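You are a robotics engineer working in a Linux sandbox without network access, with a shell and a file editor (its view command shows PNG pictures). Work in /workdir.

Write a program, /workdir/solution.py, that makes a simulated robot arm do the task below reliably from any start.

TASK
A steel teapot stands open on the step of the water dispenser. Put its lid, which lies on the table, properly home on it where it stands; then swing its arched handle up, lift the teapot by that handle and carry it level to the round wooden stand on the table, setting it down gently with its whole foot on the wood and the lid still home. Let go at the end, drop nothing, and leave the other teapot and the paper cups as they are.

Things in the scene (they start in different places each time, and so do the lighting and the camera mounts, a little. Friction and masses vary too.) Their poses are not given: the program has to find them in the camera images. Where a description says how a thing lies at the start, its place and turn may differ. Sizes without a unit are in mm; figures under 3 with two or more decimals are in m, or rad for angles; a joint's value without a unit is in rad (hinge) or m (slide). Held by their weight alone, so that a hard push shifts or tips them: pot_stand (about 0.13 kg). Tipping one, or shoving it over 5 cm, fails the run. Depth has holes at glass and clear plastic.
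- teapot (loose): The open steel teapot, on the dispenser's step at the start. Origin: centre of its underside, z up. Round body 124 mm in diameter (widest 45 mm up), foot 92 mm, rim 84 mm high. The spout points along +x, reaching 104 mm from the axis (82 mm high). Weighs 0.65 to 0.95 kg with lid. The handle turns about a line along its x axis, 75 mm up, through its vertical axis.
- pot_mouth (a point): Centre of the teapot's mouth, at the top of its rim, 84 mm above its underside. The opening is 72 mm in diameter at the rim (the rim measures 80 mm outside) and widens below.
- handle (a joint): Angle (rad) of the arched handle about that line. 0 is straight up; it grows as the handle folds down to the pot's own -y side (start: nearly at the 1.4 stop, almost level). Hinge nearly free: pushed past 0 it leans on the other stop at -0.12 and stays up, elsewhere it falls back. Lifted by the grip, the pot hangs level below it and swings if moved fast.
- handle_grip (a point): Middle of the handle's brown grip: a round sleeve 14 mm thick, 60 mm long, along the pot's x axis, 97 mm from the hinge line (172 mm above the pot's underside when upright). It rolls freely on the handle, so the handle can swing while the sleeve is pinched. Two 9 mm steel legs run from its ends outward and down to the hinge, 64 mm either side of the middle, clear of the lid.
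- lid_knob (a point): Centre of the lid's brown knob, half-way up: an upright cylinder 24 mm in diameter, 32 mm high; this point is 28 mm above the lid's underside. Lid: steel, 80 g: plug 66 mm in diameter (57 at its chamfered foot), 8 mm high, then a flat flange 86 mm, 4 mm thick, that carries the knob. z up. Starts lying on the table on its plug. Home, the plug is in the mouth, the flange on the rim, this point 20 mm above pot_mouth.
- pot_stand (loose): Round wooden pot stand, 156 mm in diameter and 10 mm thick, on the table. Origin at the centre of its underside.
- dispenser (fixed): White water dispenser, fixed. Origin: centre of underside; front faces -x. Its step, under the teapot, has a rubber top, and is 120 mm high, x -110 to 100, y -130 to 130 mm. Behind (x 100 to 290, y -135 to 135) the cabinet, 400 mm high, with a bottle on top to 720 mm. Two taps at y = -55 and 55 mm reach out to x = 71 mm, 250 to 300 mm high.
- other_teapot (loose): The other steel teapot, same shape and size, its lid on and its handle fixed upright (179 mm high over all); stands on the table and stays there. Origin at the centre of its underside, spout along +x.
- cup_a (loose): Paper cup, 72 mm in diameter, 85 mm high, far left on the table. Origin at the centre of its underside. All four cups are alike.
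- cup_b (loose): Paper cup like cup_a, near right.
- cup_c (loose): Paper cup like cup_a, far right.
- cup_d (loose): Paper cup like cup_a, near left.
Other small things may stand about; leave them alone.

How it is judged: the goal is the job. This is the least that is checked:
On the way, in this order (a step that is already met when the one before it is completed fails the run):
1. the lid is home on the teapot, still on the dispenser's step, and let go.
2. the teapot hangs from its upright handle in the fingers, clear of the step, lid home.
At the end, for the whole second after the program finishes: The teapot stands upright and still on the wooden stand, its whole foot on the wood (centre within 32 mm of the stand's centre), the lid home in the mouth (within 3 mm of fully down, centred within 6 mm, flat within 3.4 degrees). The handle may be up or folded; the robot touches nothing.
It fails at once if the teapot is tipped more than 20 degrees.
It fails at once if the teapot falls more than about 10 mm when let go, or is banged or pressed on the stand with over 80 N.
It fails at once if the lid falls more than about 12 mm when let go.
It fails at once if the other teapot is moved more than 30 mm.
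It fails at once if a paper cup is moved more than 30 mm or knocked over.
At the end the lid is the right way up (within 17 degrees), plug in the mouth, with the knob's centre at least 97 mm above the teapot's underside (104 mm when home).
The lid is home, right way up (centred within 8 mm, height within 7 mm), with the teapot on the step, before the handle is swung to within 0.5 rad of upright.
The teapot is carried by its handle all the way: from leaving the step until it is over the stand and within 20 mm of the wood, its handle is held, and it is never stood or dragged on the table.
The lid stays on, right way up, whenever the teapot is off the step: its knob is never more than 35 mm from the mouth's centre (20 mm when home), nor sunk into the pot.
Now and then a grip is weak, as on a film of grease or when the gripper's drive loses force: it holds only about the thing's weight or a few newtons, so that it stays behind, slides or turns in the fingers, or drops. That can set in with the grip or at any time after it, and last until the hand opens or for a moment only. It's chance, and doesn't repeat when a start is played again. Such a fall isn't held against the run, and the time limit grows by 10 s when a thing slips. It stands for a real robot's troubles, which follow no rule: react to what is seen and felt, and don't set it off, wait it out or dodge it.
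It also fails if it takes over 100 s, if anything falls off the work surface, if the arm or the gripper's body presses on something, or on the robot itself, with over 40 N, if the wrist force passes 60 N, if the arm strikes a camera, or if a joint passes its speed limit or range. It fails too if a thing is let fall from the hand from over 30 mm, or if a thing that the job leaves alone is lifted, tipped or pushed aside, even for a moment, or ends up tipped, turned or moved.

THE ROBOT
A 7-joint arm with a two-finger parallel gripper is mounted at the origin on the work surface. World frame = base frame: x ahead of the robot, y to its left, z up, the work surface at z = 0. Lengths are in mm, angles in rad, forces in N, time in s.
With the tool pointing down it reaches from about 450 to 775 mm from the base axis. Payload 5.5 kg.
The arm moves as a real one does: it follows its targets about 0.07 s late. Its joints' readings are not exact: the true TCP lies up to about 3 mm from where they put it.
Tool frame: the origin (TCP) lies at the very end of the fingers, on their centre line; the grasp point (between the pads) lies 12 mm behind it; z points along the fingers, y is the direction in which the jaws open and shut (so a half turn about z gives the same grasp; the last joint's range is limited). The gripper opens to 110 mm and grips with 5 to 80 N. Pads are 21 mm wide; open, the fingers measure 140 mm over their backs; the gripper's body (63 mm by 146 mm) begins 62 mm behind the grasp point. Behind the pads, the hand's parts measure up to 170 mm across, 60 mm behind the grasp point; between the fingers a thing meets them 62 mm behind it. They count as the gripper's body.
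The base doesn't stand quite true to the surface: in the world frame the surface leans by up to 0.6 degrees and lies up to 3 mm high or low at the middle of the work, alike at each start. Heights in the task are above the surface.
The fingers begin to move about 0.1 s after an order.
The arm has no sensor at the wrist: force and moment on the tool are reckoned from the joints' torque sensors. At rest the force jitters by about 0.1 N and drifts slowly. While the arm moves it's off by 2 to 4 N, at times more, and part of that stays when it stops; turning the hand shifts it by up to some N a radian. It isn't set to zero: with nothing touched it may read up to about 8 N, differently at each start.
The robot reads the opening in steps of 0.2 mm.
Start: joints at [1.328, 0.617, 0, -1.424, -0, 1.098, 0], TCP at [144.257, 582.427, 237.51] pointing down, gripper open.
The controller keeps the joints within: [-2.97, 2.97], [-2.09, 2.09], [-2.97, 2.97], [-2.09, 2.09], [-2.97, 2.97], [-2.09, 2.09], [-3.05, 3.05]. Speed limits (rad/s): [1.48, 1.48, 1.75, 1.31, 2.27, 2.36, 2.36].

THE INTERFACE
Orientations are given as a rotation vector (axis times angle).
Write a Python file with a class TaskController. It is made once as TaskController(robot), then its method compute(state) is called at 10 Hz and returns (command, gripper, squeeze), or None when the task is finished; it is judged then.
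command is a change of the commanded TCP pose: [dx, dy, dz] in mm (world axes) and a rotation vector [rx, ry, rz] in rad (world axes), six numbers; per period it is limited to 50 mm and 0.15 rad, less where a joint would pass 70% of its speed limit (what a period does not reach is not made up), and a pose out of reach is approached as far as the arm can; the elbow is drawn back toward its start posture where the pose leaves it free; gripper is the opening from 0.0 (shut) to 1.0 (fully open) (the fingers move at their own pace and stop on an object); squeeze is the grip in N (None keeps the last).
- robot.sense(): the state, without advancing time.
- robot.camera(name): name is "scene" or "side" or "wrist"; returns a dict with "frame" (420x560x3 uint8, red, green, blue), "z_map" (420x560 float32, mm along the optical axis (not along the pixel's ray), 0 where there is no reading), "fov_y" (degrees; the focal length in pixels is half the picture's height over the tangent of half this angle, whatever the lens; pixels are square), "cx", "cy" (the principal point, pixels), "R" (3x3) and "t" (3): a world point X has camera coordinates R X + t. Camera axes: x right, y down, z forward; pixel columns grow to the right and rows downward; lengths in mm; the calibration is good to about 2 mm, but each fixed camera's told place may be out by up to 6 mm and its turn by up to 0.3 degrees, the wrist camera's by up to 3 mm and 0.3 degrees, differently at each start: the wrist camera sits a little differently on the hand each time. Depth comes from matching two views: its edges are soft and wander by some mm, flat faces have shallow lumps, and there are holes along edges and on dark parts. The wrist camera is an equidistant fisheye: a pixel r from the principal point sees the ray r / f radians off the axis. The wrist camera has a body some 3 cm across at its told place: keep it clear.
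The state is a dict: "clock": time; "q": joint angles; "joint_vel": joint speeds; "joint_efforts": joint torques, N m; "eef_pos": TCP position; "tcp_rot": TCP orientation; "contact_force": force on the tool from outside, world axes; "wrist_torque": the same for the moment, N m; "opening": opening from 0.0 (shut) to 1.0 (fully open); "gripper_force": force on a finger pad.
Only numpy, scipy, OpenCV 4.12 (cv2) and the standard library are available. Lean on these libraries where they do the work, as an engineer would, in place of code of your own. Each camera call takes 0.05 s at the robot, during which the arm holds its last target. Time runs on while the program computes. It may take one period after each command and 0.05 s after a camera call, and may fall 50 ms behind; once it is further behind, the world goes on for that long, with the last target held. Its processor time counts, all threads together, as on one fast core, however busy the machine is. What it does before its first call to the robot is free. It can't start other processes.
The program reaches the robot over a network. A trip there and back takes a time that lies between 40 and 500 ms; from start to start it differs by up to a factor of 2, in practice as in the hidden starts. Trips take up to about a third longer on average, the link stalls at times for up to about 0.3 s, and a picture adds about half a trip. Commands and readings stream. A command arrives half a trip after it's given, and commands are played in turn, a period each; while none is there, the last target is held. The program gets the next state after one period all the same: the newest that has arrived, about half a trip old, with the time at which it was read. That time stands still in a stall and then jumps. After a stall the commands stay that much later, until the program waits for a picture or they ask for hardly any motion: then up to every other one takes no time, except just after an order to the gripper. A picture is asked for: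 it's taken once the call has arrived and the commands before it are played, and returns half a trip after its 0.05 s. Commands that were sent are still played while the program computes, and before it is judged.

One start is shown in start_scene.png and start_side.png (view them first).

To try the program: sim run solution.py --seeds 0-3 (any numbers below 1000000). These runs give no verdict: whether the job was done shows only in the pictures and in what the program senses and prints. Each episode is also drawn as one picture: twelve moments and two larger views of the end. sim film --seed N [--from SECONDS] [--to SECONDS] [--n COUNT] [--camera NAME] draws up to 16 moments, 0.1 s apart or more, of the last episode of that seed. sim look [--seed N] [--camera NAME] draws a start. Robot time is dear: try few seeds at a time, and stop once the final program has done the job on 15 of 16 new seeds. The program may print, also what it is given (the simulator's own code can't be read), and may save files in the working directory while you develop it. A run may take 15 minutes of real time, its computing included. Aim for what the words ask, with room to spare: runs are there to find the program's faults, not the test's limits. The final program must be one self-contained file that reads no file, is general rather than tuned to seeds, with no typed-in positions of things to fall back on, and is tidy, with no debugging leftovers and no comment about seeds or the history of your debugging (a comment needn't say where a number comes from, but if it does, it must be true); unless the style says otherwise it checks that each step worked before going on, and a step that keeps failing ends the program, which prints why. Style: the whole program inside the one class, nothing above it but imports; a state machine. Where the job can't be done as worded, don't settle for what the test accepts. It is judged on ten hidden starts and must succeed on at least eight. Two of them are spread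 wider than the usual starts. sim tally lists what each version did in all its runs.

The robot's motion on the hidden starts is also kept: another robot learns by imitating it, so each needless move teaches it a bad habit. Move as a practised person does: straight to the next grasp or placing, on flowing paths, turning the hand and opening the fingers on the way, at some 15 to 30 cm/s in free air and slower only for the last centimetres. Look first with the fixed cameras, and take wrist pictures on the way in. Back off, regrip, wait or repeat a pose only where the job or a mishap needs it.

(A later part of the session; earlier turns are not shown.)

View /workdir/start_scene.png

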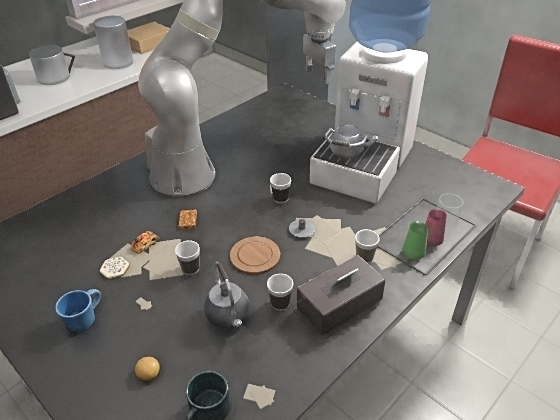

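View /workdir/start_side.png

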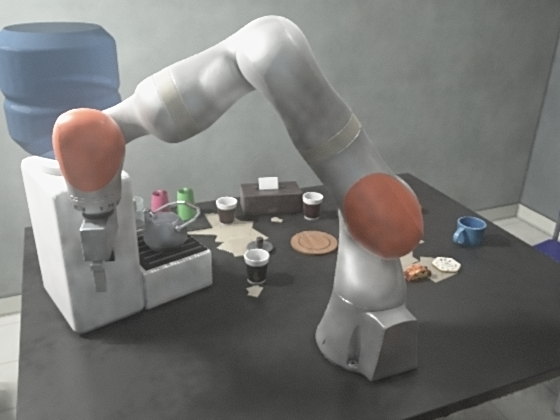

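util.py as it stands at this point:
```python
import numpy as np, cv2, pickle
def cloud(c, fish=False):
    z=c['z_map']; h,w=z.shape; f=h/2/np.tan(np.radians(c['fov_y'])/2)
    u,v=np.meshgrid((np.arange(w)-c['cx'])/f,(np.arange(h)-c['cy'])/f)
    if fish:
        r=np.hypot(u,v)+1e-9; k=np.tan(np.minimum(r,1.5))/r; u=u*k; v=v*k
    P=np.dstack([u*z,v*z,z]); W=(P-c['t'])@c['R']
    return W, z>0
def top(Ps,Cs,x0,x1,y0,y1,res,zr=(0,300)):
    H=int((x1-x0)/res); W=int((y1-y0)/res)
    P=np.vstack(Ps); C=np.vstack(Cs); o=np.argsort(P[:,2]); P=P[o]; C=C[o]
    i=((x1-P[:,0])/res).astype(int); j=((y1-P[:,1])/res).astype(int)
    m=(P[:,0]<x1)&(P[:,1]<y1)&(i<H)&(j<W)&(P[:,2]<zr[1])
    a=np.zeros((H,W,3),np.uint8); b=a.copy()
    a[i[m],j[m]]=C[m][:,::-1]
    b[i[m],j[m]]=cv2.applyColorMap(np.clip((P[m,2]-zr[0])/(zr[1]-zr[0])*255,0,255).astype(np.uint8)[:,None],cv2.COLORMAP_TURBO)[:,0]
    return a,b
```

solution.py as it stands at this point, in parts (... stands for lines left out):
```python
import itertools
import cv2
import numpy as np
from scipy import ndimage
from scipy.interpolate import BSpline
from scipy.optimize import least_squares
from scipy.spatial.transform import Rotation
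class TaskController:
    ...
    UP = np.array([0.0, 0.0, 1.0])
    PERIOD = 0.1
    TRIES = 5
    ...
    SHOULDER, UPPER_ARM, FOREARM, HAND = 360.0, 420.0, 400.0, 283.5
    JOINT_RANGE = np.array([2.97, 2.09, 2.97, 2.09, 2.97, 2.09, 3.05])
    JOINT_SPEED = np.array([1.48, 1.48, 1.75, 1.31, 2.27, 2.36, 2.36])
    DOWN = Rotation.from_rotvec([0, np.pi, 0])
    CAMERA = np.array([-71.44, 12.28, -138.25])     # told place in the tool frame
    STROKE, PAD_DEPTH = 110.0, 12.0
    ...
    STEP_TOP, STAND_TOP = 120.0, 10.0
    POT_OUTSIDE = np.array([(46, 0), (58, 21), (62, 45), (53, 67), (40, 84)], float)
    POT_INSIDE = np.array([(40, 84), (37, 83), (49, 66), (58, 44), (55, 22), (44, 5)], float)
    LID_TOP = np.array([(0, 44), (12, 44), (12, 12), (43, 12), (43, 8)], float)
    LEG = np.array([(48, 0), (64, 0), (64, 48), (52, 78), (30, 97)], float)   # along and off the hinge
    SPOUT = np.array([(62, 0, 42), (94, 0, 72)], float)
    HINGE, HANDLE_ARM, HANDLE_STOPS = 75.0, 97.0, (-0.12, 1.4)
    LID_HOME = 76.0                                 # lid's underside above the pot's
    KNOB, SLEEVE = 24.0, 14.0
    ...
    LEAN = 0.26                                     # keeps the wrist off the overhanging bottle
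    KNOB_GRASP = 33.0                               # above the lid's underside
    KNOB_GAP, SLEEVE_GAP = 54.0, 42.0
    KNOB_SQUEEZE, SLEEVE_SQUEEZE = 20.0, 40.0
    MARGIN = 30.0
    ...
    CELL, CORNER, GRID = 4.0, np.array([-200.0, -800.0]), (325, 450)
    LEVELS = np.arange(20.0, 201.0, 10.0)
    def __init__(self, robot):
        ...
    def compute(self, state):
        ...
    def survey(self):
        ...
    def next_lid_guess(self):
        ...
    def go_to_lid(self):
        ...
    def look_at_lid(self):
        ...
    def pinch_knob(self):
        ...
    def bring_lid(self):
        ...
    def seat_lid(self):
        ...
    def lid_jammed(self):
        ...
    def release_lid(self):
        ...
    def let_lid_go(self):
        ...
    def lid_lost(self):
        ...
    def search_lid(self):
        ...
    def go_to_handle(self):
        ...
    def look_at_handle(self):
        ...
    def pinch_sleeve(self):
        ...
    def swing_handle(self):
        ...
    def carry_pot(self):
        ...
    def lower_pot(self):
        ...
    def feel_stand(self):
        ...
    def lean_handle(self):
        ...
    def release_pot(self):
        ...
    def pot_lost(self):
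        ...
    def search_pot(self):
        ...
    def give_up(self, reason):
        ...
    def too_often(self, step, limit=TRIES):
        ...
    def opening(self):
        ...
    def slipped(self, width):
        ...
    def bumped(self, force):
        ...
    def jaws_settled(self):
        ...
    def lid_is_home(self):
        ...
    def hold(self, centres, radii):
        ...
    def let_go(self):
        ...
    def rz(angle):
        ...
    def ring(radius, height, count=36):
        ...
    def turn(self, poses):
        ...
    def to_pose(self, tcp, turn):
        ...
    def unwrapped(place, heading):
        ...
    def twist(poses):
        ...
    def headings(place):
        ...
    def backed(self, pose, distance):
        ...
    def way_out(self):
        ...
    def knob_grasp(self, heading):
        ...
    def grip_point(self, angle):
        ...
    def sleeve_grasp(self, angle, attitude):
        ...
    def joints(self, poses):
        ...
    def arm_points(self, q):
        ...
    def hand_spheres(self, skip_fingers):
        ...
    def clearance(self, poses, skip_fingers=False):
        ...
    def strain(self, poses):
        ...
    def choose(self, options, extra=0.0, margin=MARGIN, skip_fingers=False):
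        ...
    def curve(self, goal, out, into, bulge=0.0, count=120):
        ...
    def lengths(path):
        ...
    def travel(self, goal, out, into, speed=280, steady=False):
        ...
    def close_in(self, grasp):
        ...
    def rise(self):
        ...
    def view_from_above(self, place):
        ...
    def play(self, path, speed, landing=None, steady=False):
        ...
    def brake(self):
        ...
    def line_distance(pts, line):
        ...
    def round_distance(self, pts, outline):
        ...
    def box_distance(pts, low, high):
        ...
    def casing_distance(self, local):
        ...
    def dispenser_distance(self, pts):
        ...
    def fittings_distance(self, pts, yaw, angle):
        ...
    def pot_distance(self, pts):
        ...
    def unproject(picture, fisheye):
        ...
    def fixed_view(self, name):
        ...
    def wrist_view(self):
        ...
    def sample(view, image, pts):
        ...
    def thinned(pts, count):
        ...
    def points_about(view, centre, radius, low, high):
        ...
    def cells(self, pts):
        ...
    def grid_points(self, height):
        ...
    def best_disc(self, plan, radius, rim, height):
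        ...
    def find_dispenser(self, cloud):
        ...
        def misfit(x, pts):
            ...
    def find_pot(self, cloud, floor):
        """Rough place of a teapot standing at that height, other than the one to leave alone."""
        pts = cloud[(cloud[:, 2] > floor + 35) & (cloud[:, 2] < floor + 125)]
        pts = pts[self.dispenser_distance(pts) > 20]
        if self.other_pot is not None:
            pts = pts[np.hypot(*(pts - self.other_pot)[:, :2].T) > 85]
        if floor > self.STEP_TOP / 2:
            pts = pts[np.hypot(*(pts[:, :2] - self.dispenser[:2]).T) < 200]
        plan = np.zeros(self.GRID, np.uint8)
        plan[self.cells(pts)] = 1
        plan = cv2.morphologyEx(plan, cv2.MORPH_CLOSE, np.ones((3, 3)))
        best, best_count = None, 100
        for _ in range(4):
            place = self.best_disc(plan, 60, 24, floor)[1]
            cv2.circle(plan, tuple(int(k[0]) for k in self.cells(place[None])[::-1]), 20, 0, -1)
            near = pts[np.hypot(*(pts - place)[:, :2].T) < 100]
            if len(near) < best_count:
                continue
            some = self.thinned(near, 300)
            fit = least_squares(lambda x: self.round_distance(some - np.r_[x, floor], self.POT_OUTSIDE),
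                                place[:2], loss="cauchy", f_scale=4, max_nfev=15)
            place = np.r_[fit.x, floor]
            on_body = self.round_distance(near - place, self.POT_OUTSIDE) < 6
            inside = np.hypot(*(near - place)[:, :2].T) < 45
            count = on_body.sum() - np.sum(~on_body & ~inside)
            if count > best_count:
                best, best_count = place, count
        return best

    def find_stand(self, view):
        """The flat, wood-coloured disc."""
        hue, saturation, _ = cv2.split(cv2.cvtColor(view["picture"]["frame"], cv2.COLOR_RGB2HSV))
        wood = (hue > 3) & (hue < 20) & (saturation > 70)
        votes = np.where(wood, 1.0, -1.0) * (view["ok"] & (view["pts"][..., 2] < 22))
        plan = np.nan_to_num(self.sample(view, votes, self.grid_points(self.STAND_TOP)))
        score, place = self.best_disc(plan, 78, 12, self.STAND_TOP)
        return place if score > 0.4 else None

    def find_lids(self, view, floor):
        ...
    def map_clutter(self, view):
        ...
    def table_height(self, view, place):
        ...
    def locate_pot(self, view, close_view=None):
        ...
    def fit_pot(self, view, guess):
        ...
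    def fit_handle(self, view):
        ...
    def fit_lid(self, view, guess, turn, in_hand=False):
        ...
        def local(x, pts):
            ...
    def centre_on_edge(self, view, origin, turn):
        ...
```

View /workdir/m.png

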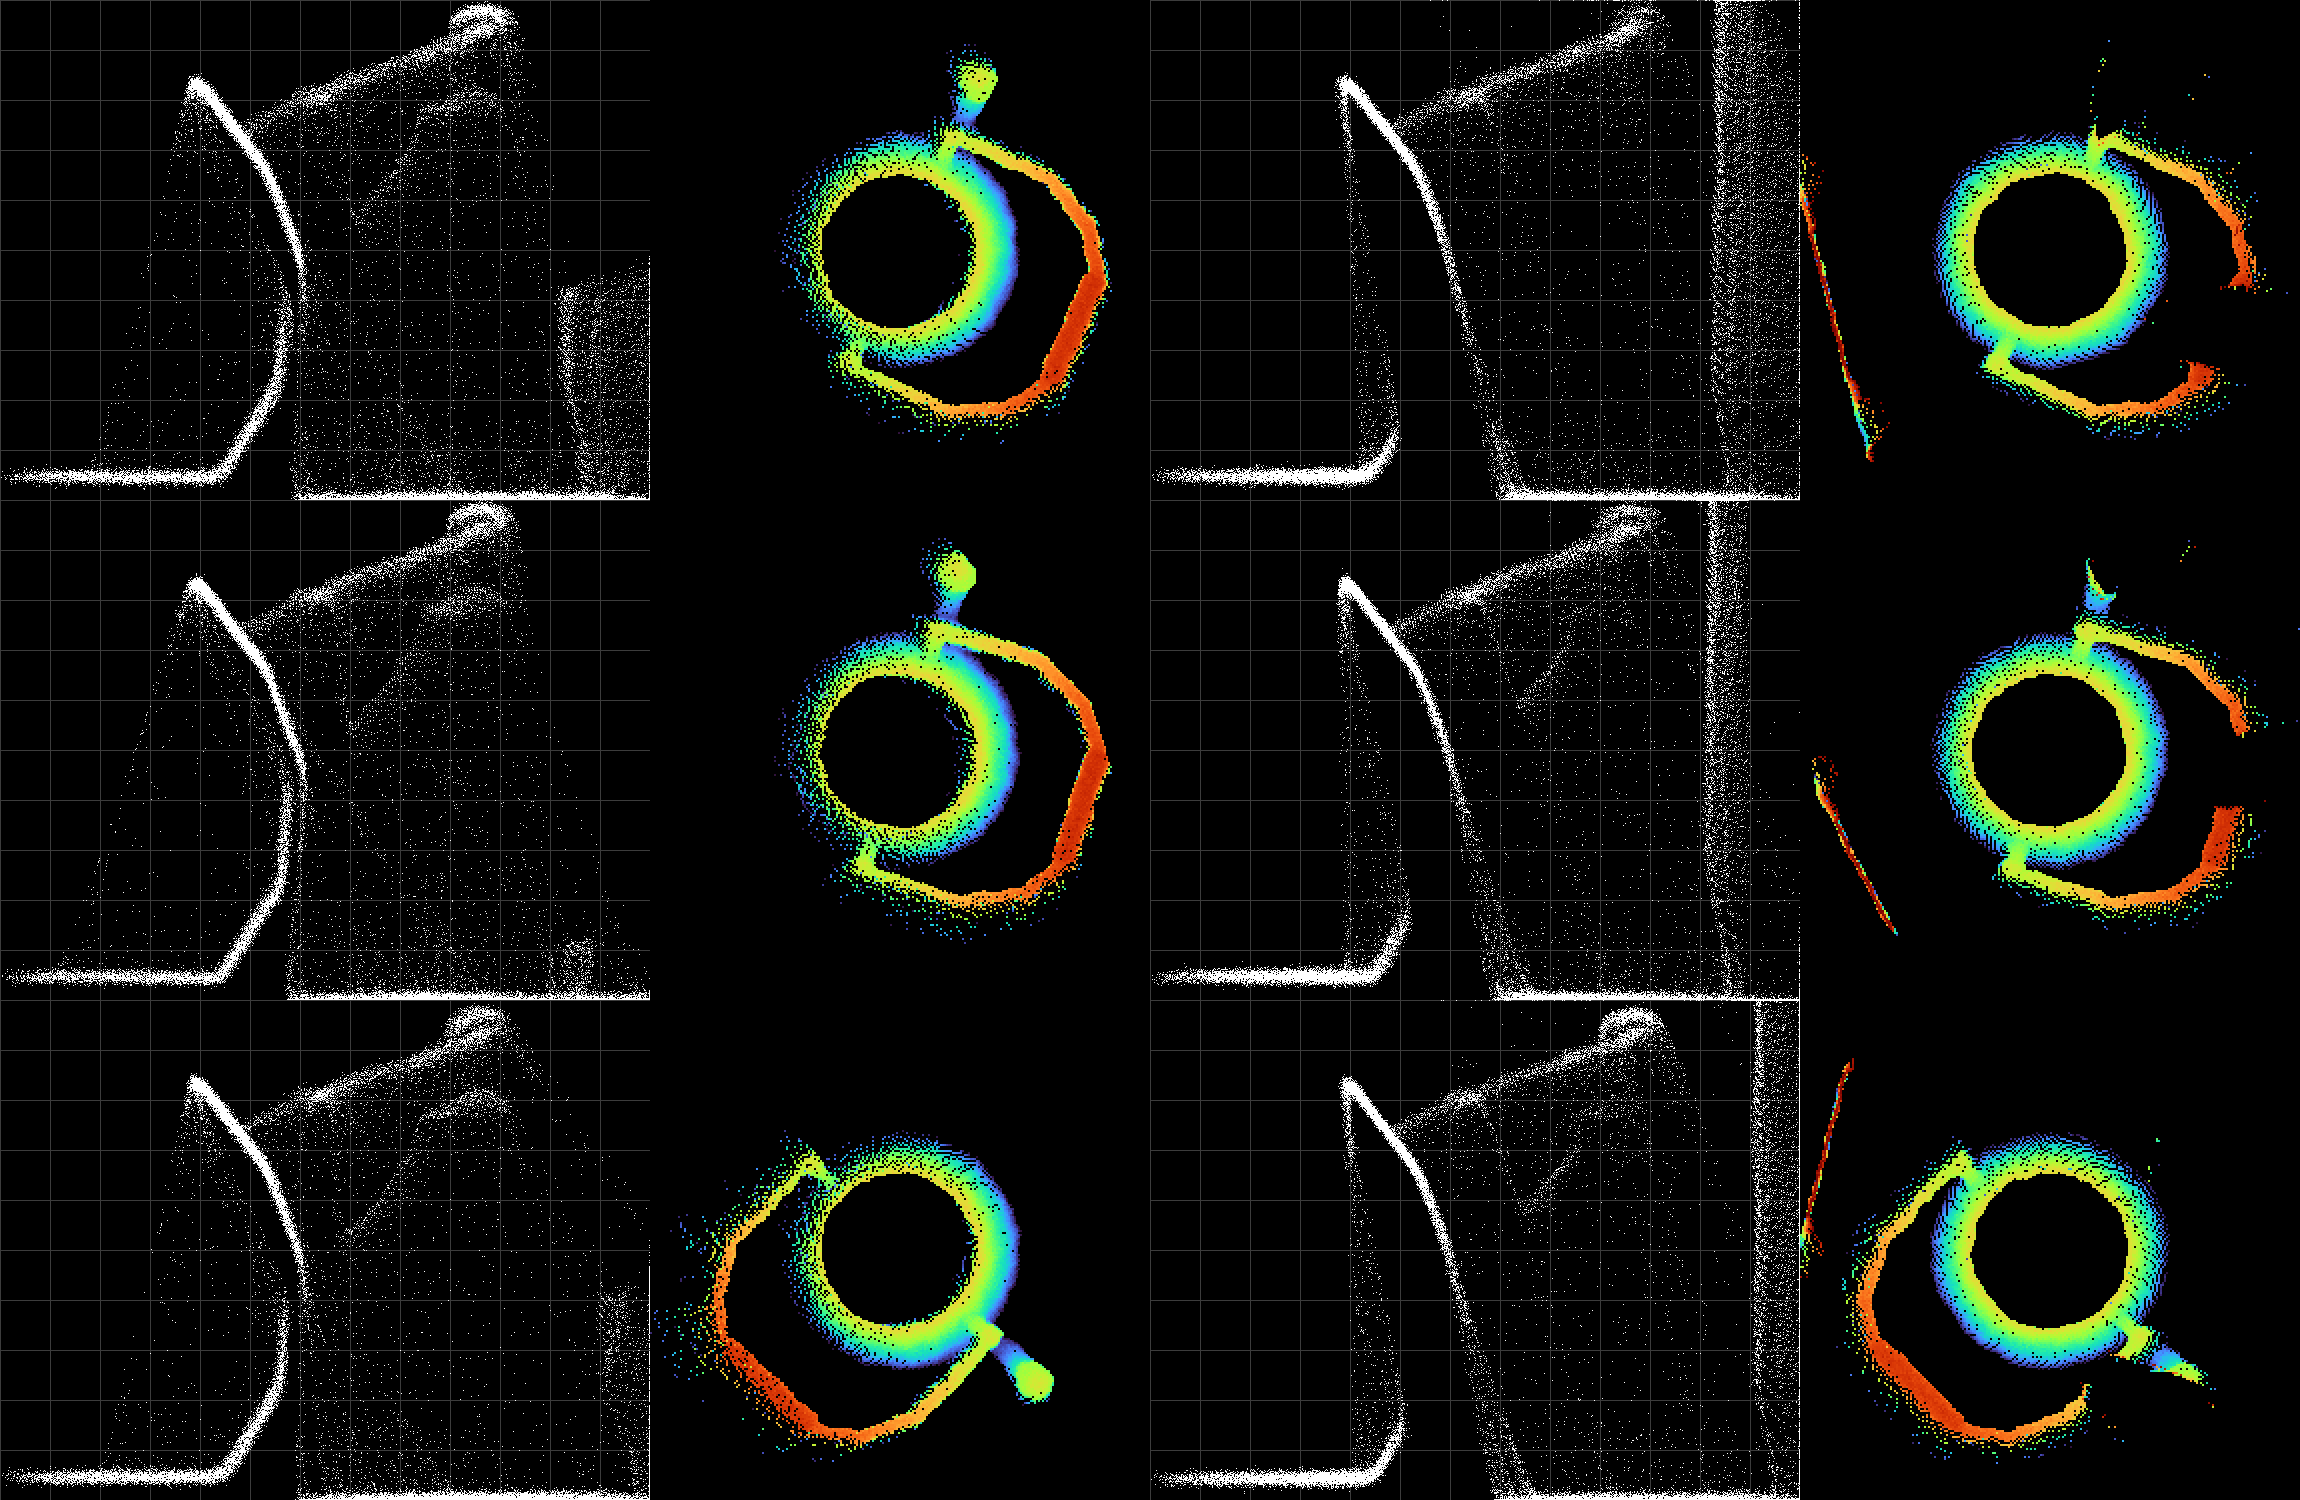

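```bash
cd /workdir; cat > a4.py <<'E'
from util import *
from solution import *
class Fake:
    def __init__(s,d): s.d=d
    def camera(s,n): return s.d[n]
    def sense(s): return s.d['st']
for k in range(12):
    d=pickle.load(open(f'data/cap{k}.pkl','rb')); self=c=TaskController(Fake(d)); v=c.fixed_view('scene'); cloud=v['pts'][v['ok']]; c.dispenser=c.find_dispenser(cloud); print(k,c.dispenser)
    for floor in (120,0):
        pts = cloud[(cloud[:, 2] > floor + 30) & (cloud[:, 2] < floor + 125)]
        pts = pts[self.dispenser_distance(pts) > 20]
        plan = np.zeros(self.GRID, np.float32)
        np.add.at(plan,self.cells(pts[pts[:,2]<floor+72]),1)
        r=4*np.hypot(*np.mgrid[-22:23,-22:23]); K=np.exp(-((r-58)/6)**2)-0.7*np.exp(-((r-78)/8)**2)
        sc=cv2.filter2D(plan,-1,K.astype(np.float32)); out=[]
        for _ in range(5):
            b=np.unravel_index(sc.argmax(),sc.shape); s0=sc[b]; cv2.circle(sc,(int(b[1]),int(b[0])),10,0,-1)
            place=np.r_[c.CORNER+4*np.array(b),floor]
            near = pts[np.hypot(*(pts - place)[:, :2].T) < 90]
            if len(near)<50: continue
            some = self.thinned(near, 300)
            fit = least_squares(lambda x: self.round_distance(some - np.r_[x, floor], self.POT_OUTSIDE),place[:2], loss="cauchy", f_scale=4, max_nfev=15)
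            place = np.r_[fit.x, floor]; L=near-place
            on = self.round_distance(L, self.POT_OUTSIDE) < 6
            inside = np.hypot(*L[:, :2].T) < 50
            out.append(f"{place[:2].round()} {s0:.0f} on {on.sum()} off {np.sum(~on&~inside)} in {np.sum(inside&~on)}")
        print('   ',floor,' | '.join(out))
E
python3 a4.py
```

```text
0 [480.22625947 413.30551701   1.57882286]
    120 [519. 412.] 260 on 426 off 298 in 75 | [575. 326.] 92 on 163 off 219 in 78 | [475. 510.] 56 on 88 off 94 in 36 | [565. 321.] 42 on 139 off 215 in 94 | [588. 330.] 37 on 172 off 166 in 26
    0 [ 796. -516.] 366 on 368 off 198 in 465 | [434. -45.] 267 on 630 off 153 in 350 | [ 331. -580.] 225 on 243 off 140 in 495 | [ 353. -613.] 216 on 270 off 184 in 390 | [ 771. -530.] 183 on 441 off 79 in 521
1 [414.47497525 491.23913687   1.55798346]
    120 [364. 455.] 204 on 370 off 261 in 79 | [405. 353.] 65 on 124 off 181 in 31 | [318. 559.] 59 on 82 off 66 in 33 | [364. 460.] 44 on 293 off 99 in 80 | [454. 429.] 42 on 90 off 86 in 102
    0 [ 762. -525.] 351 on 475 off 93 in 551 | [369. -28.] 295 on 591 off 139 in 346 | [ 300. -616.] 242 on 310 off 107 in 497 | [ 329. -580.] 218 on 261 off 164 in 452 | [846. 287.] 156 on 319 off 240 in 386
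2 [510.62049549 359.49155424   1.3184282 ]
    120 [479. 345.] 320 on 536 off 139 in 146 | [430. 437.] 60 on 114 off 105 in 44 | [554. 280.] 57 on 116 off 158 in 124 | [568. 293.] 44 on 111 off 153 in 75 | [474. 251.] 41 on 114 off 132 in 113
    0 [ 566. -298.] 384 on 975 off 207 in 416 | [ 767. -527.] 346 on 415 off 111 in 500 | [812. -90.] 230 on 676 off 1021 in 524 | [ 342. -581.] 227 on 246 off 148 in 415 | [ 340. -579.] 193 on 255 off 152 in 425
3 [489.27179028 422.17498332   2.0371655 ]
    120 [524. 418.] 208 on 426 off 332 in 95 | [596. 348.] 73 on 151 off 205 in 76 | [454. 501.] 67 on 108 off 106 in 67 | [584. 348.] 39 on 138 off 276 in 151 | [525. 420.] 37 on 401 off 197 in 90
    0 [ 573. -294.] 281 on 684 off 177 in 384 | [ 768. -533.] 275 on 368 off 83 in 414 | [ 344. -584.] 221 on 272 off 183 in 377 | [ 322. -635.] 211 on 247 off 161 in 420 | [ 716. -295.] 157 on 184 off 200 in 241
4 [495.78267686 457.8930026    1.82925804]
    120 [501. 440.] 237 on 387 off 294 in 113 | [560. 354.] 95 on 171 off 201 in 49 | [ 649. -350.] 60 on 73 off 8 in 6 | [445. 533.] 57 on 88 off 96 in 46 | [ 659. -465.] 48 on 66 off 21 in 0
    0 [ 655. -409.] 433 on 963 off 242 in 553 | [ 313. -582.] 261 on 251 off 139 in 535 | [ 335. -592.] 236 on 262 off 170 in 476 | [867. -75.] 189 on 694 off 1108 in 554 | [819. 283.] 157 on 264 off 330 in 312
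5 [526.30911632 386.85709114   1.60193825]
    120 [537. 337.] 298 on 514 off 244 in 105 | [563. 233.] 100 on 153 off 202 in 58 | [496. 441.] 56 on 82 off 101 in 46 | [625. 314.] 53 on 132 off 104 in 134 | [537. 339.] 50 on 413 off 97 in 107
    0 [ 777. -515.] 308 on 387 off 165 in 432 | [492. -11.] 283 on 686 off 102 in 317 | [ 338. -587.] 262 on 301 off 167 in 394 | [ 319. -639.] 189 on 263 off 173 in 383 | [ 846. -130.] 187 on 765 off 1144 in 546
6 [542.99705142 284.98161885   1.55103427]
    120 [547. 258.] 215 on 457 off 435 in 88 | [494. 356.] 68 on 106 off 78 in 22 | [603. 169.] 58 on 117 off 291 in 97 | [546. 347.] 51 on 102 off 182 in 133 | [543. 255.] 39 on 420 off 212 in 99
    0 [ 578. -282.] 392 on 968 off 172 in 397 | [ 772. -535.] 312 on 467 off 114 in 436 | [ 342. -589.] 247 on 293 off 148 in 429 | [ 310. -621.] 241 on 293 off 123 in 483 | [ 829. -228.] 191 on 191 off 176 in 275
7 [476.46724226 334.60281448   2.05440051]
    120 [466. 286.] 224 on 460 off 347 in 102 | [438. 385.] 76 on 121 off 127 in 79 | [529. 202.] 42 on 110 off 249 in 116 | [425. 387.] 41 on 100 off 88 in 36 | [452. 365.] 39 on 94 off 137 in 207
    0 [ 657. -221.] 359 on 978 off 241 in 400 | [ 763. -527.] 339 on 423 off 115 in 519 | [ 311. -581.] 295 on 320 off 102 in 557 | [ 337. -584.] 231 on 261 off 163 in 501 | [869. -56.] 192 on 621 off 1220 in 577
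8 [516.00109595 315.02934017   2.02967969]
    120 [561. 286.] 280 on 461 off 307 in 151 | [637. 216.] 67 on 152 off 207 in 77 | [491. 373.] 63 on 109 off 133 in 45 | [619. 216.] 62 on 148 off 262 in 186 | [650. 222.] 32 on 163 off 169 in 11
    0 [ 600. -290.] 418 on 995 off 145 in 401 | [ 777. -533.] 315 on 418 off 73 in 511 | [ 340. -585.] 283 on 302 off 165 in 478 | [ 336. -637.] 229 on 291 off 184 in 403 | [ 769. -241.] 209 on 341 off 346 in 497
9 [424.01122525 441.63734337   1.87588293]
    120 [453. 416.] 225 on 428 off 201 in 126 | [474. 317.] 89 on 130 off 161 in 70 | [390. 505.] 56 on 81 off 95 in 88 | [540. 387.] 48 on 121 off 109 in 134 | [377. 438.] 37 on 94 off 122 in 91
    0 [ 767. -528.] 293 on 429 off 45 in 464 | [ 326. -627.] 247 on 291 off 163 in 419 | [471. -72.] 244 on 601 off 207 in 287 | [ 864. -105.] 238 on 655 off 1177 in 674 | [ 335. -576.] 236 on 260 off 189 in 433
10 [504.9279522  375.2548675    1.79242636]
    120 [541. 359.] 176 on 407 off 394 in 82 | [478. 452.] 49 on 76 off 99 in 44 | [543. 362.] 49 on 341 off 181 in 86 | [538. 358.] 40 on 351 off 172 in 80 | [631. 354.] 34 on 112 off 136 in 111
    0 [ 644. -289.] 373 on 988 off 217 in 489 | [ 777. -530.] 316 on 384 off 108 in 505 | [ 772. -175.] 240 on 334 off 701 in 366 | [ 310. -616.] 225 on 278 off 111 in 449 | [ 347. -579.] 204 on 244 off 145 in 418
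11 [528.84308226 407.78065187   1.54517477]
    120 [504. 361.] 262 on 447 off 206 in 125 | [527. 259.] 80 on 142 off 190 in 35 | [594. 327.] 61 on 124 off 123 in 112 | [432. 440.] 57 on 80 off 70 in 27 | [504. 361.] 51 on 351 off 81 in 123
    0 [ 786. -522.] 327 on 347 off 131 in 497 | [ 327. -143.] 311 on 719 off 128 in 283 | [ 336. -591.] 245 on 310 off 148 in 393 | [ 304. -628.] 219 on 275 off 110 in 474 | [ 877. -147.] 197 on 730 off 1376 in 634
```

```bash
cd /workdir; python3 - <<'E'
s=open('solution.py').read()
a=s.index("        pts = cloud[(cloud[:, 2] > floor + 35)"); b=s.index("    def find_stand")
s=s[:a]+'''        pts = cloud[(cloud[:, 2] > floor + 30) & (cloud[:, 2] < floor + 80)]
        pts = pts[(self.dispenser_distance(pts) > 20) & (np.hypot(pts[:, 0], pts[:, 1]) < 900)]
        if self.other_pot is not None:
            pts = pts[np.hypot(*(pts - self.other_pot)[:, :2].T) > 85]
        if floor:
            pts = pts[np.hypot(*(pts[:, :2] - self.dispenser[:2]).T) < 220]
        plan = np.zeros(self.GRID, np.float32)
        np.add.at(plan, self.cells(pts), 1)
        r = self.CELL * np.hypot(*np.mgrid[-22:23, -22:23])
        belly = np.exp(-((r - 58) / 6) ** 2) - 0.7 * np.exp(-((r - 78) / 8) ** 2)
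        votes = cv2.filter2D(plan, -1, belly.astype(np.float32))
        best, best_score = None, 80
        for _ in range(2 if floor else 5):
            i, j = np.unravel_index(votes.argmax(), self.GRID)
            cv2.circle(votes, (int(j), int(i)), 15, 0, -1)
            place = np.r_[self.CORNER + self.CELL * np.array([i, j]), floor]
            near = pts[np.hypot(*(pts - place)[:, :2].T) < 85]
            if len(near) < best_score:
                continue
            some = self.thinned(near, 200)
            fit = least_squares(lambda x: self.round_distance(some - np.r_[x, floor], self.POT_OUTSIDE),
                                place[:2], loss="cauchy", f_scale=4, max_nfev=10)
            place = np.r_[fit.x, floor]
            score = np.where(self.round_distance(near - place, self.POT_OUTSIDE) < 6, 1, -0.5).sum()
            if score > best_score:
                best, best_score = place, score
        return best

'''+s[b:]
open('solution.py','w').write(s)
E
OMP_NUM_THREADS=1 python3 off.py
```

View /workdir/m.png

```text
0 0.3 [517. 412. 120.] [433.56755878 -46.29954372   0.        ] [ 532. -244.   10.] [708.  78.   0.] 0 33 43.0 [21.] 0.31 0.0
1 0.26 [365. 455. 120.] [368.86614326 -28.6097973    0.        ] [564.   8.  10.] [ 477. -198.    0.] 0 41 41.0 [45.] 0.41 0.0
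2 0.26 [479. 345. 120.] [ 566.23406117 -297.32657366    0.        ] [544.  36.  10.] [679.  92.   0.] 0 34 41.0 [25.] 0.13 0.0
3 0.37 [526. 419. 120.] [ 573.49954524 -294.06538829    0.        ] [ 508. -112.   10.] [507.  42.   0.] 0 36 18.0 [35.] 1.28 0.0
4 0.24 [501. 440. 120.] [ 654.8986798 -409.555543     0.       ] [ 544. -200.   10.] [607. 221.   0.] 1 28 35.0 [29.] 0.35 0.0
5 0.3 [536. 337. 120.] [492.33545472 -10.19130631   0.        ] [ 564. -172.   10.] [494. 182.   0.] 0 28 25.0 [14.] 1.95 0.0
6 0.24 [547. 259. 120.] [ 577.48177033 -282.64212726    0.        ] [580.  48.  10.] [ 591. -142.    0.] 0 38 46.0 [30.] -1.04 0.0
7 0.47 [466. 286. 120.] [ 657.78571124 -221.4954254     0.        ] [ 476. -188.   10.] [583. 162.   0.] 0 40 2.0 [19.] 2.87 0.0
8 0.57 [561. 286. 120.] [ 599.5142325  -290.44760323    0.        ] [580. -68.  10.] [503.  74.   0.] 1 38 39.0 [32.] 2.15 0.0
9 0.47 [452. 416. 120.] [470.17248853 -73.76860108   0.        ] [652. 116.  10.] [ 611. -337.    0.] 0 49 3.0 [56.] -0.5 0.05260672204776101
10 0.26 [540. 360. 120.] [ 643.65684193 -289.44291019    0.        ] [480.  48.  10.] [669. 180.   0.] 1 32 40.0 [18.] 1.26 0.0
11 0.24 [504. 361. 120.] [ 328.19615252 -142.37854606    0.        ] [480. 136.  10.] [ 499. -144.    0.] 0 38 37.0 [29.] 0.32 0.0
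pot130 True [507.2 436.7 117.9] True 5.861262367028095 1.399684575468879 None [506.95263946 437.32620183 120.        ]
     0.1488064429999998
pot40 True [508.  436.7 118.5] True 5.852662084585279 1.3992615211319923 None [508.01788126 436.79818078 120.        ]
     0.14962216300000009
lid260 1 (np.float64(0.766167163848877), array([6.14977247e+02, 2.16169605e+02, 5.68434189e-14])) [ 6.150e+02  2.166e+02 -6.000e-01] [-0.4 -0.2  0. ]
     0.08622435799999995
lid140 1 (np.float64(0.9931335714128282), array([615.17939791, 215.41169116,   0.        ])) [ 6.151e+02  2.176e+02 -6.000e-01] [-0.1 -0.3  0. ]
     0.12469505100000067
pot130 True [518.9 430.3 121.4] True 5.980893265052222 1.3958803910061999 None [519.49709006 428.83716551 120.        ]
     0.22219456500000057
pot40 True [519.6 430.5 121.7] True 5.986231824777519 1.3909404346713143 None [519.47274891 430.07449268 120.        ]
     0.23209708799999973
lid260 1 (np.float64(1.156001408894857), array([500.49788464,  48.03906708,   0.        ])) [500.1  48.1   1.6] [-0.2  0.2  0. ]
     0.160983259
lid140 1 (np.float64(1.2872386508517795), array([498.88273447,  44.12352492,   0.        ])) [500.5  49.    1.8] [-0.2  0.   0. ]
     0.1292279169999997
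pot130 True [482.9 330.2 118.2] True 3.943044959215214 1.4 None [482.52796916 330.75726503 120.        ]
     0.2350843659999997
pot40 True [483.5 329.8 118.7] True 3.9429540946946435 1.4 None [483.71015059 329.8251315  120.        ]
     0.22992043500000037
lid260 1 (np.float64(0.6194711791144477), array([679.27246805,  87.04371221,   0.        ])) [ 6.791e+02  8.780e+01 -6.000e-01] [-0.2 -0.1  0. ]
     0.13265543999999974
lid140 1 (np.float64(0.6695956654018826), array([679.4032411 ,  89.53825749,   0.        ])) [ 6.788e+02  8.870e+01 -1.000e-01] [-0.2 -0.4  0. ]
     0.1320580549999999
```

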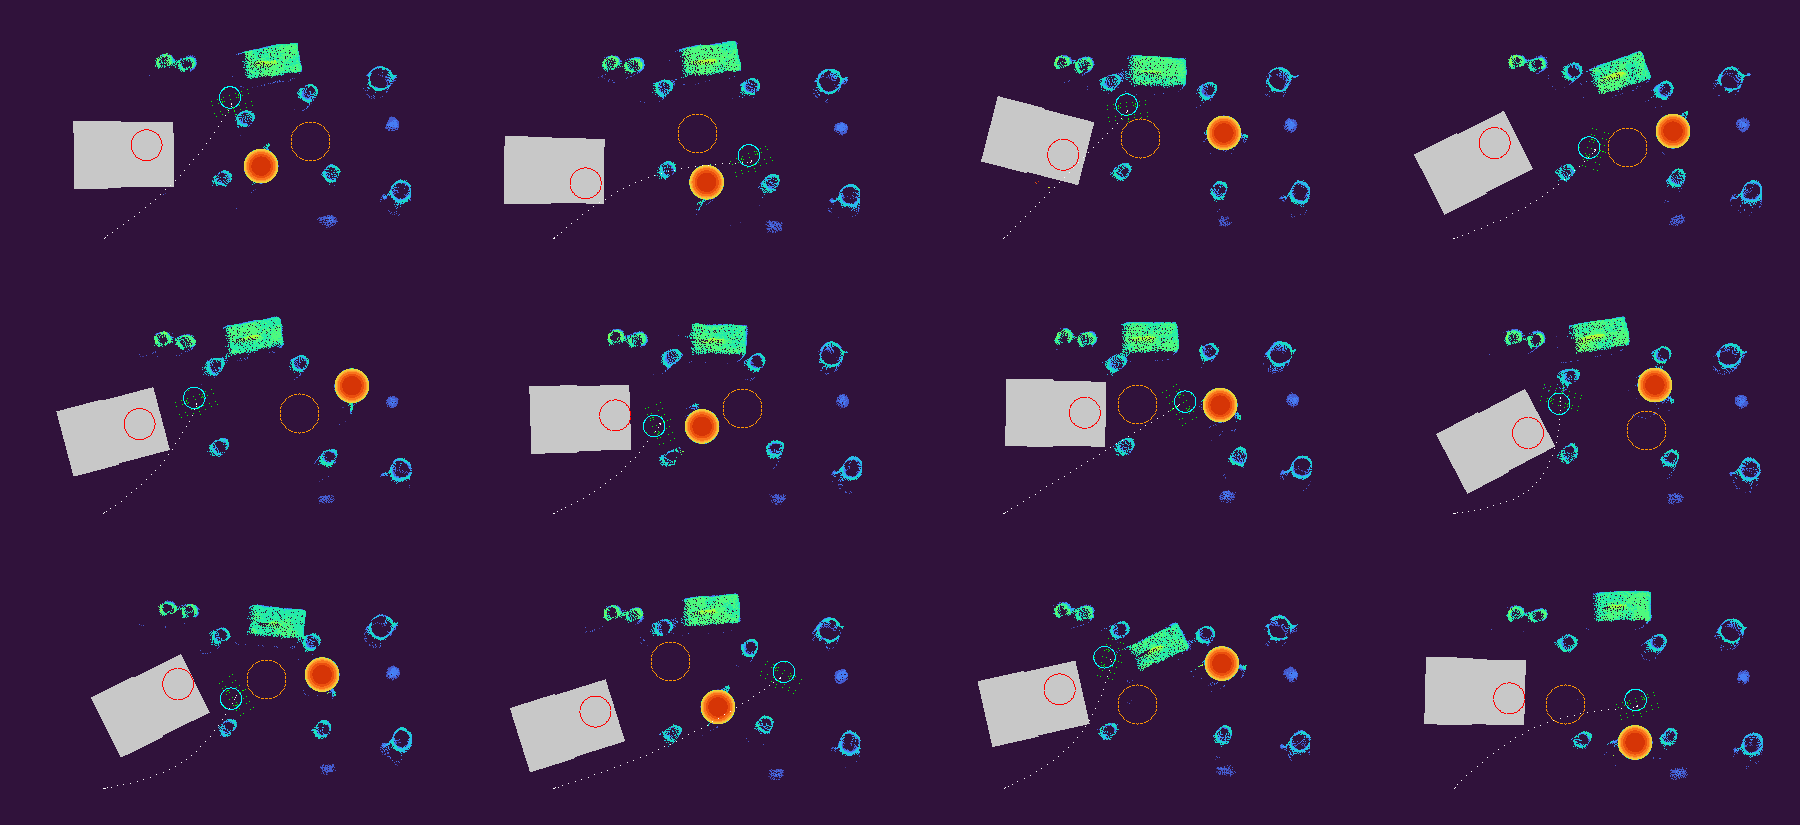

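```bash
cd /workdir; cat > a5.py <<'E'
from util import *
from solution import *
np.set_printoptions(linewidth=220,suppress=True)
class Fake:
    def __init__(s,d): s.d=d
    def camera(s,n): return s.d[n]
    def sense(s): return s.d['st']
for k in (1,3,5,7,9):
    d=pickle.load(open(f'data/cap{k}.pkl','rb')); c=TaskController(Fake(d)); c.compute(d['st'])
    P=np.array(c.queue); print(k,c.clearance(P).round()); print(P[:,2].round()); print(np.diff(c.lengths(P)).round()); print(c.joints(P)[:,3].round(2))
E
python3 a5.py
```

```text
1 [ 48.  47.  45.  41.  41.  55.  61.  57.  62.  73.  82.  90.  89.  87.  87.  89.  96. 206. 217. 231. 246. 263. 282. 301. 322. 343. 365. 388. 411. 433. 453. 473.  84.  91.  95.  95.  90.  83.  75.  72.  70.]
[249. 264. 283. 297. 307. 312. 314. 315. 315. 315. 314. 312. 311. 309. 307. 305. 302. 300. 298. 296. 293. 291. 288. 286. 283. 280. 277. 273. 269. 265. 259. 252. 244. 232. 216. 195. 170. 149. 135. 128. 123.]
[15. 19. 19. 23. 27. 28. 28. 28. 28. 28. 28. 28. 28. 28. 28. 28. 28. 28. 28. 28. 28. 28. 28. 28. 28. 28. 28. 28. 28. 28. 28. 28. 28. 26. 24. 25. 20. 15.  6.  5.]
[-1.41 -1.4  -1.39 -1.4  -1.43 -1.48 -1.53 -1.58 -1.62 -1.66 -1.71 -1.74 -1.78 -1.81 -1.84 -1.87 -1.9  -1.92 -1.94 -1.96 -1.98 -1.99 -2.01 -2.01 -2.02 -2.03 -2.03 -2.02 -2.02 -2.01 -2.   -1.99 -1.97 -1.96 -1.95 -1.95
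 -1.95 -1.96 -1.96 -1.96 -1.97]
3 [ 18.  19.  19.  21.  23.  27.  31.  34.  38.  41.  55.  76.  90.  99. 110. 125. 144. 164. 185. 208. 231. 245. 250. 255. 261. 267. 271. 272. 266. 161. 138. 119. 105.  96.  93.  90.]
[250. 264. 284. 300. 312. 320. 324. 327. 329. 330. 331. 332. 332. 332. 332. 332. 332. 332. 331. 331. 330. 328. 325. 321. 315. 306. 294. 275. 251. 224. 196. 170. 149. 135. 128. 123.]
[14. 20. 20. 23. 27. 28. 28. 28. 28. 28. 28. 28. 28. 28. 28. 28. 27. 27. 27. 28. 28. 28. 28. 28. 28. 28. 27. 27. 28. 28. 26. 21. 14.  7.  5.]
[-1.41 -1.4  -1.39 -1.4  -1.45 -1.52 -1.59 -1.66 -1.72 -1.78 -1.83 -1.88 -1.92 -1.95 -1.98 -2.   -2.02 -2.02 -2.02 -2.02 -2.   -1.99 -1.96 -1.93 -1.9  -1.87 -1.84 -1.83 -1.83 -1.84 -1.85 -1.86 -1.87 -1.88 -1.88 -1.88]
5 [152. 150. 146. 139. 131. 120. 109.  97.  88.  84.  86.  94. 107.  91.  74.  58.  45.  35.  28.  25.  26.  30.  30.  35.  39.  40.  38.  37.]
[249. 261. 269. 270. 269. 266. 262. 257. 252. 247. 241. 235. 229. 223. 217. 211. 205. 199. 193. 186. 180. 172. 164. 156. 146. 134. 127. 123.]
[13. 14. 17. 22. 25. 27. 27. 27. 27. 27. 27. 27. 27. 27. 27. 27. 27. 27. 27. 27. 27. 27. 22. 16. 12.  7.  4.]
[-1.41 -1.41 -1.44 -1.49 -1.55 -1.62 -1.69 -1.76 -1.81 -1.87 -1.91 -1.95 -1.98 -2.   -2.01 -2.01 -2.   -1.99 -1.96 -1.93 -1.89 -1.84 -1.79 -1.74 -1.71 -1.7  -1.71 -1.71]
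7 [ 6.  6.  5.  2.  5. 19. 17. 11.  7.  6.  9. 14. 22. 29. 27. 24. 28. 39. 53. 69. 87. 91. 84. 78. 72. 66. 60. 53. 47. 42. 40. 42. 47. 55. 63. 64. 57. 54. 54. 54.]
[250. 264. 285. 310. 331. 345. 353. 357. 358. 358. 356. 353. 350. 346. 342. 338. 334. 330. 325. 321. 316. 311. 305. 300. 294. 288. 282. 276. 269. 262. 255. 246. 235. 219. 196. 170. 150. 135. 128. 123.]
[15. 21. 26. 23. 22. 26. 25. 26. 27. 28. 28. 28. 27. 25. 24. 23. 22. 22. 23. 25. 27. 28. 28. 28. 28. 26. 24. 23. 22. 21. 21. 22. 24. 25. 26. 21. 15.  7.  5.]
[-1.41 -1.4  -1.38 -1.36 -1.36 -1.4  -1.47 -1.54 -1.61 -1.69 -1.76 -1.82 -1.88 -1.93 -1.96 -1.99 -2.01 -2.02 -2.02 -2.01 -1.99 -1.96 -1.91 -1.86 -1.79 -1.72 -1.65 -1.58 -1.51 -1.43 -1.36 -1.29 -1.22 -1.15 -1.12 -1.11
 -1.12 -1.13 -1.14 -1.14]
9 [  3.   3.   3.   3.   8.  10.  14.  22.  33.  38.  48.  62.  79.  99. 120. 143. 167. 188. 210. 232. 255. 273. 281. 292. 305. 319. 336. 353. 372. 391. 412. 433. 450. 468. 486. 505. 523. 542. 559. 575. 587. 190. 170.
 149. 131. 116. 111. 109. 106.]
[250. 264. 284. 309. 331. 346. 356. 362. 366. 368. 370. 370. 370. 370. 370. 369. 368. 367. 365. 364. 363. 361. 360. 358. 357. 355. 353. 352. 349. 347. 345. 342. 339. 335. 331. 325. 319. 311. 301. 289. 271. 248. 223.
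 196. 170. 149. 135. 129. 123.]
[14. 21. 25. 24. 25. 27. 28. 28. 28. 28. 28. 28. 28. 28. 28. 28. 28. 28. 27. 27. 26. 26. 27. 27. 28. 28. 28. 28. 28. 28. 28. 28. 28. 28. 28. 28. 28. 28. 28. 28. 28. 28. 28. 26. 21. 14.  6.  6.]
[-1.41 -1.4  -1.38 -1.36 -1.37 -1.4  -1.46 -1.53 -1.59 -1.65 -1.71 -1.77 -1.82 -1.87 -1.91 -1.95 -1.98 -2.01 -2.04 -2.06 -2.07 -2.08 -2.08 -2.08 -2.08 -2.06 -2.05 -2.03 -2.   -1.97 -1.94 -1.91 -1.87 -1.83 -1.78 -1.73
 -1.69 -1.64 -1.59 -1.54 -1.5  -1.48 -1.48 -1.48 -1.49 -1.49 -1.49 -1.49 -1.49]
```

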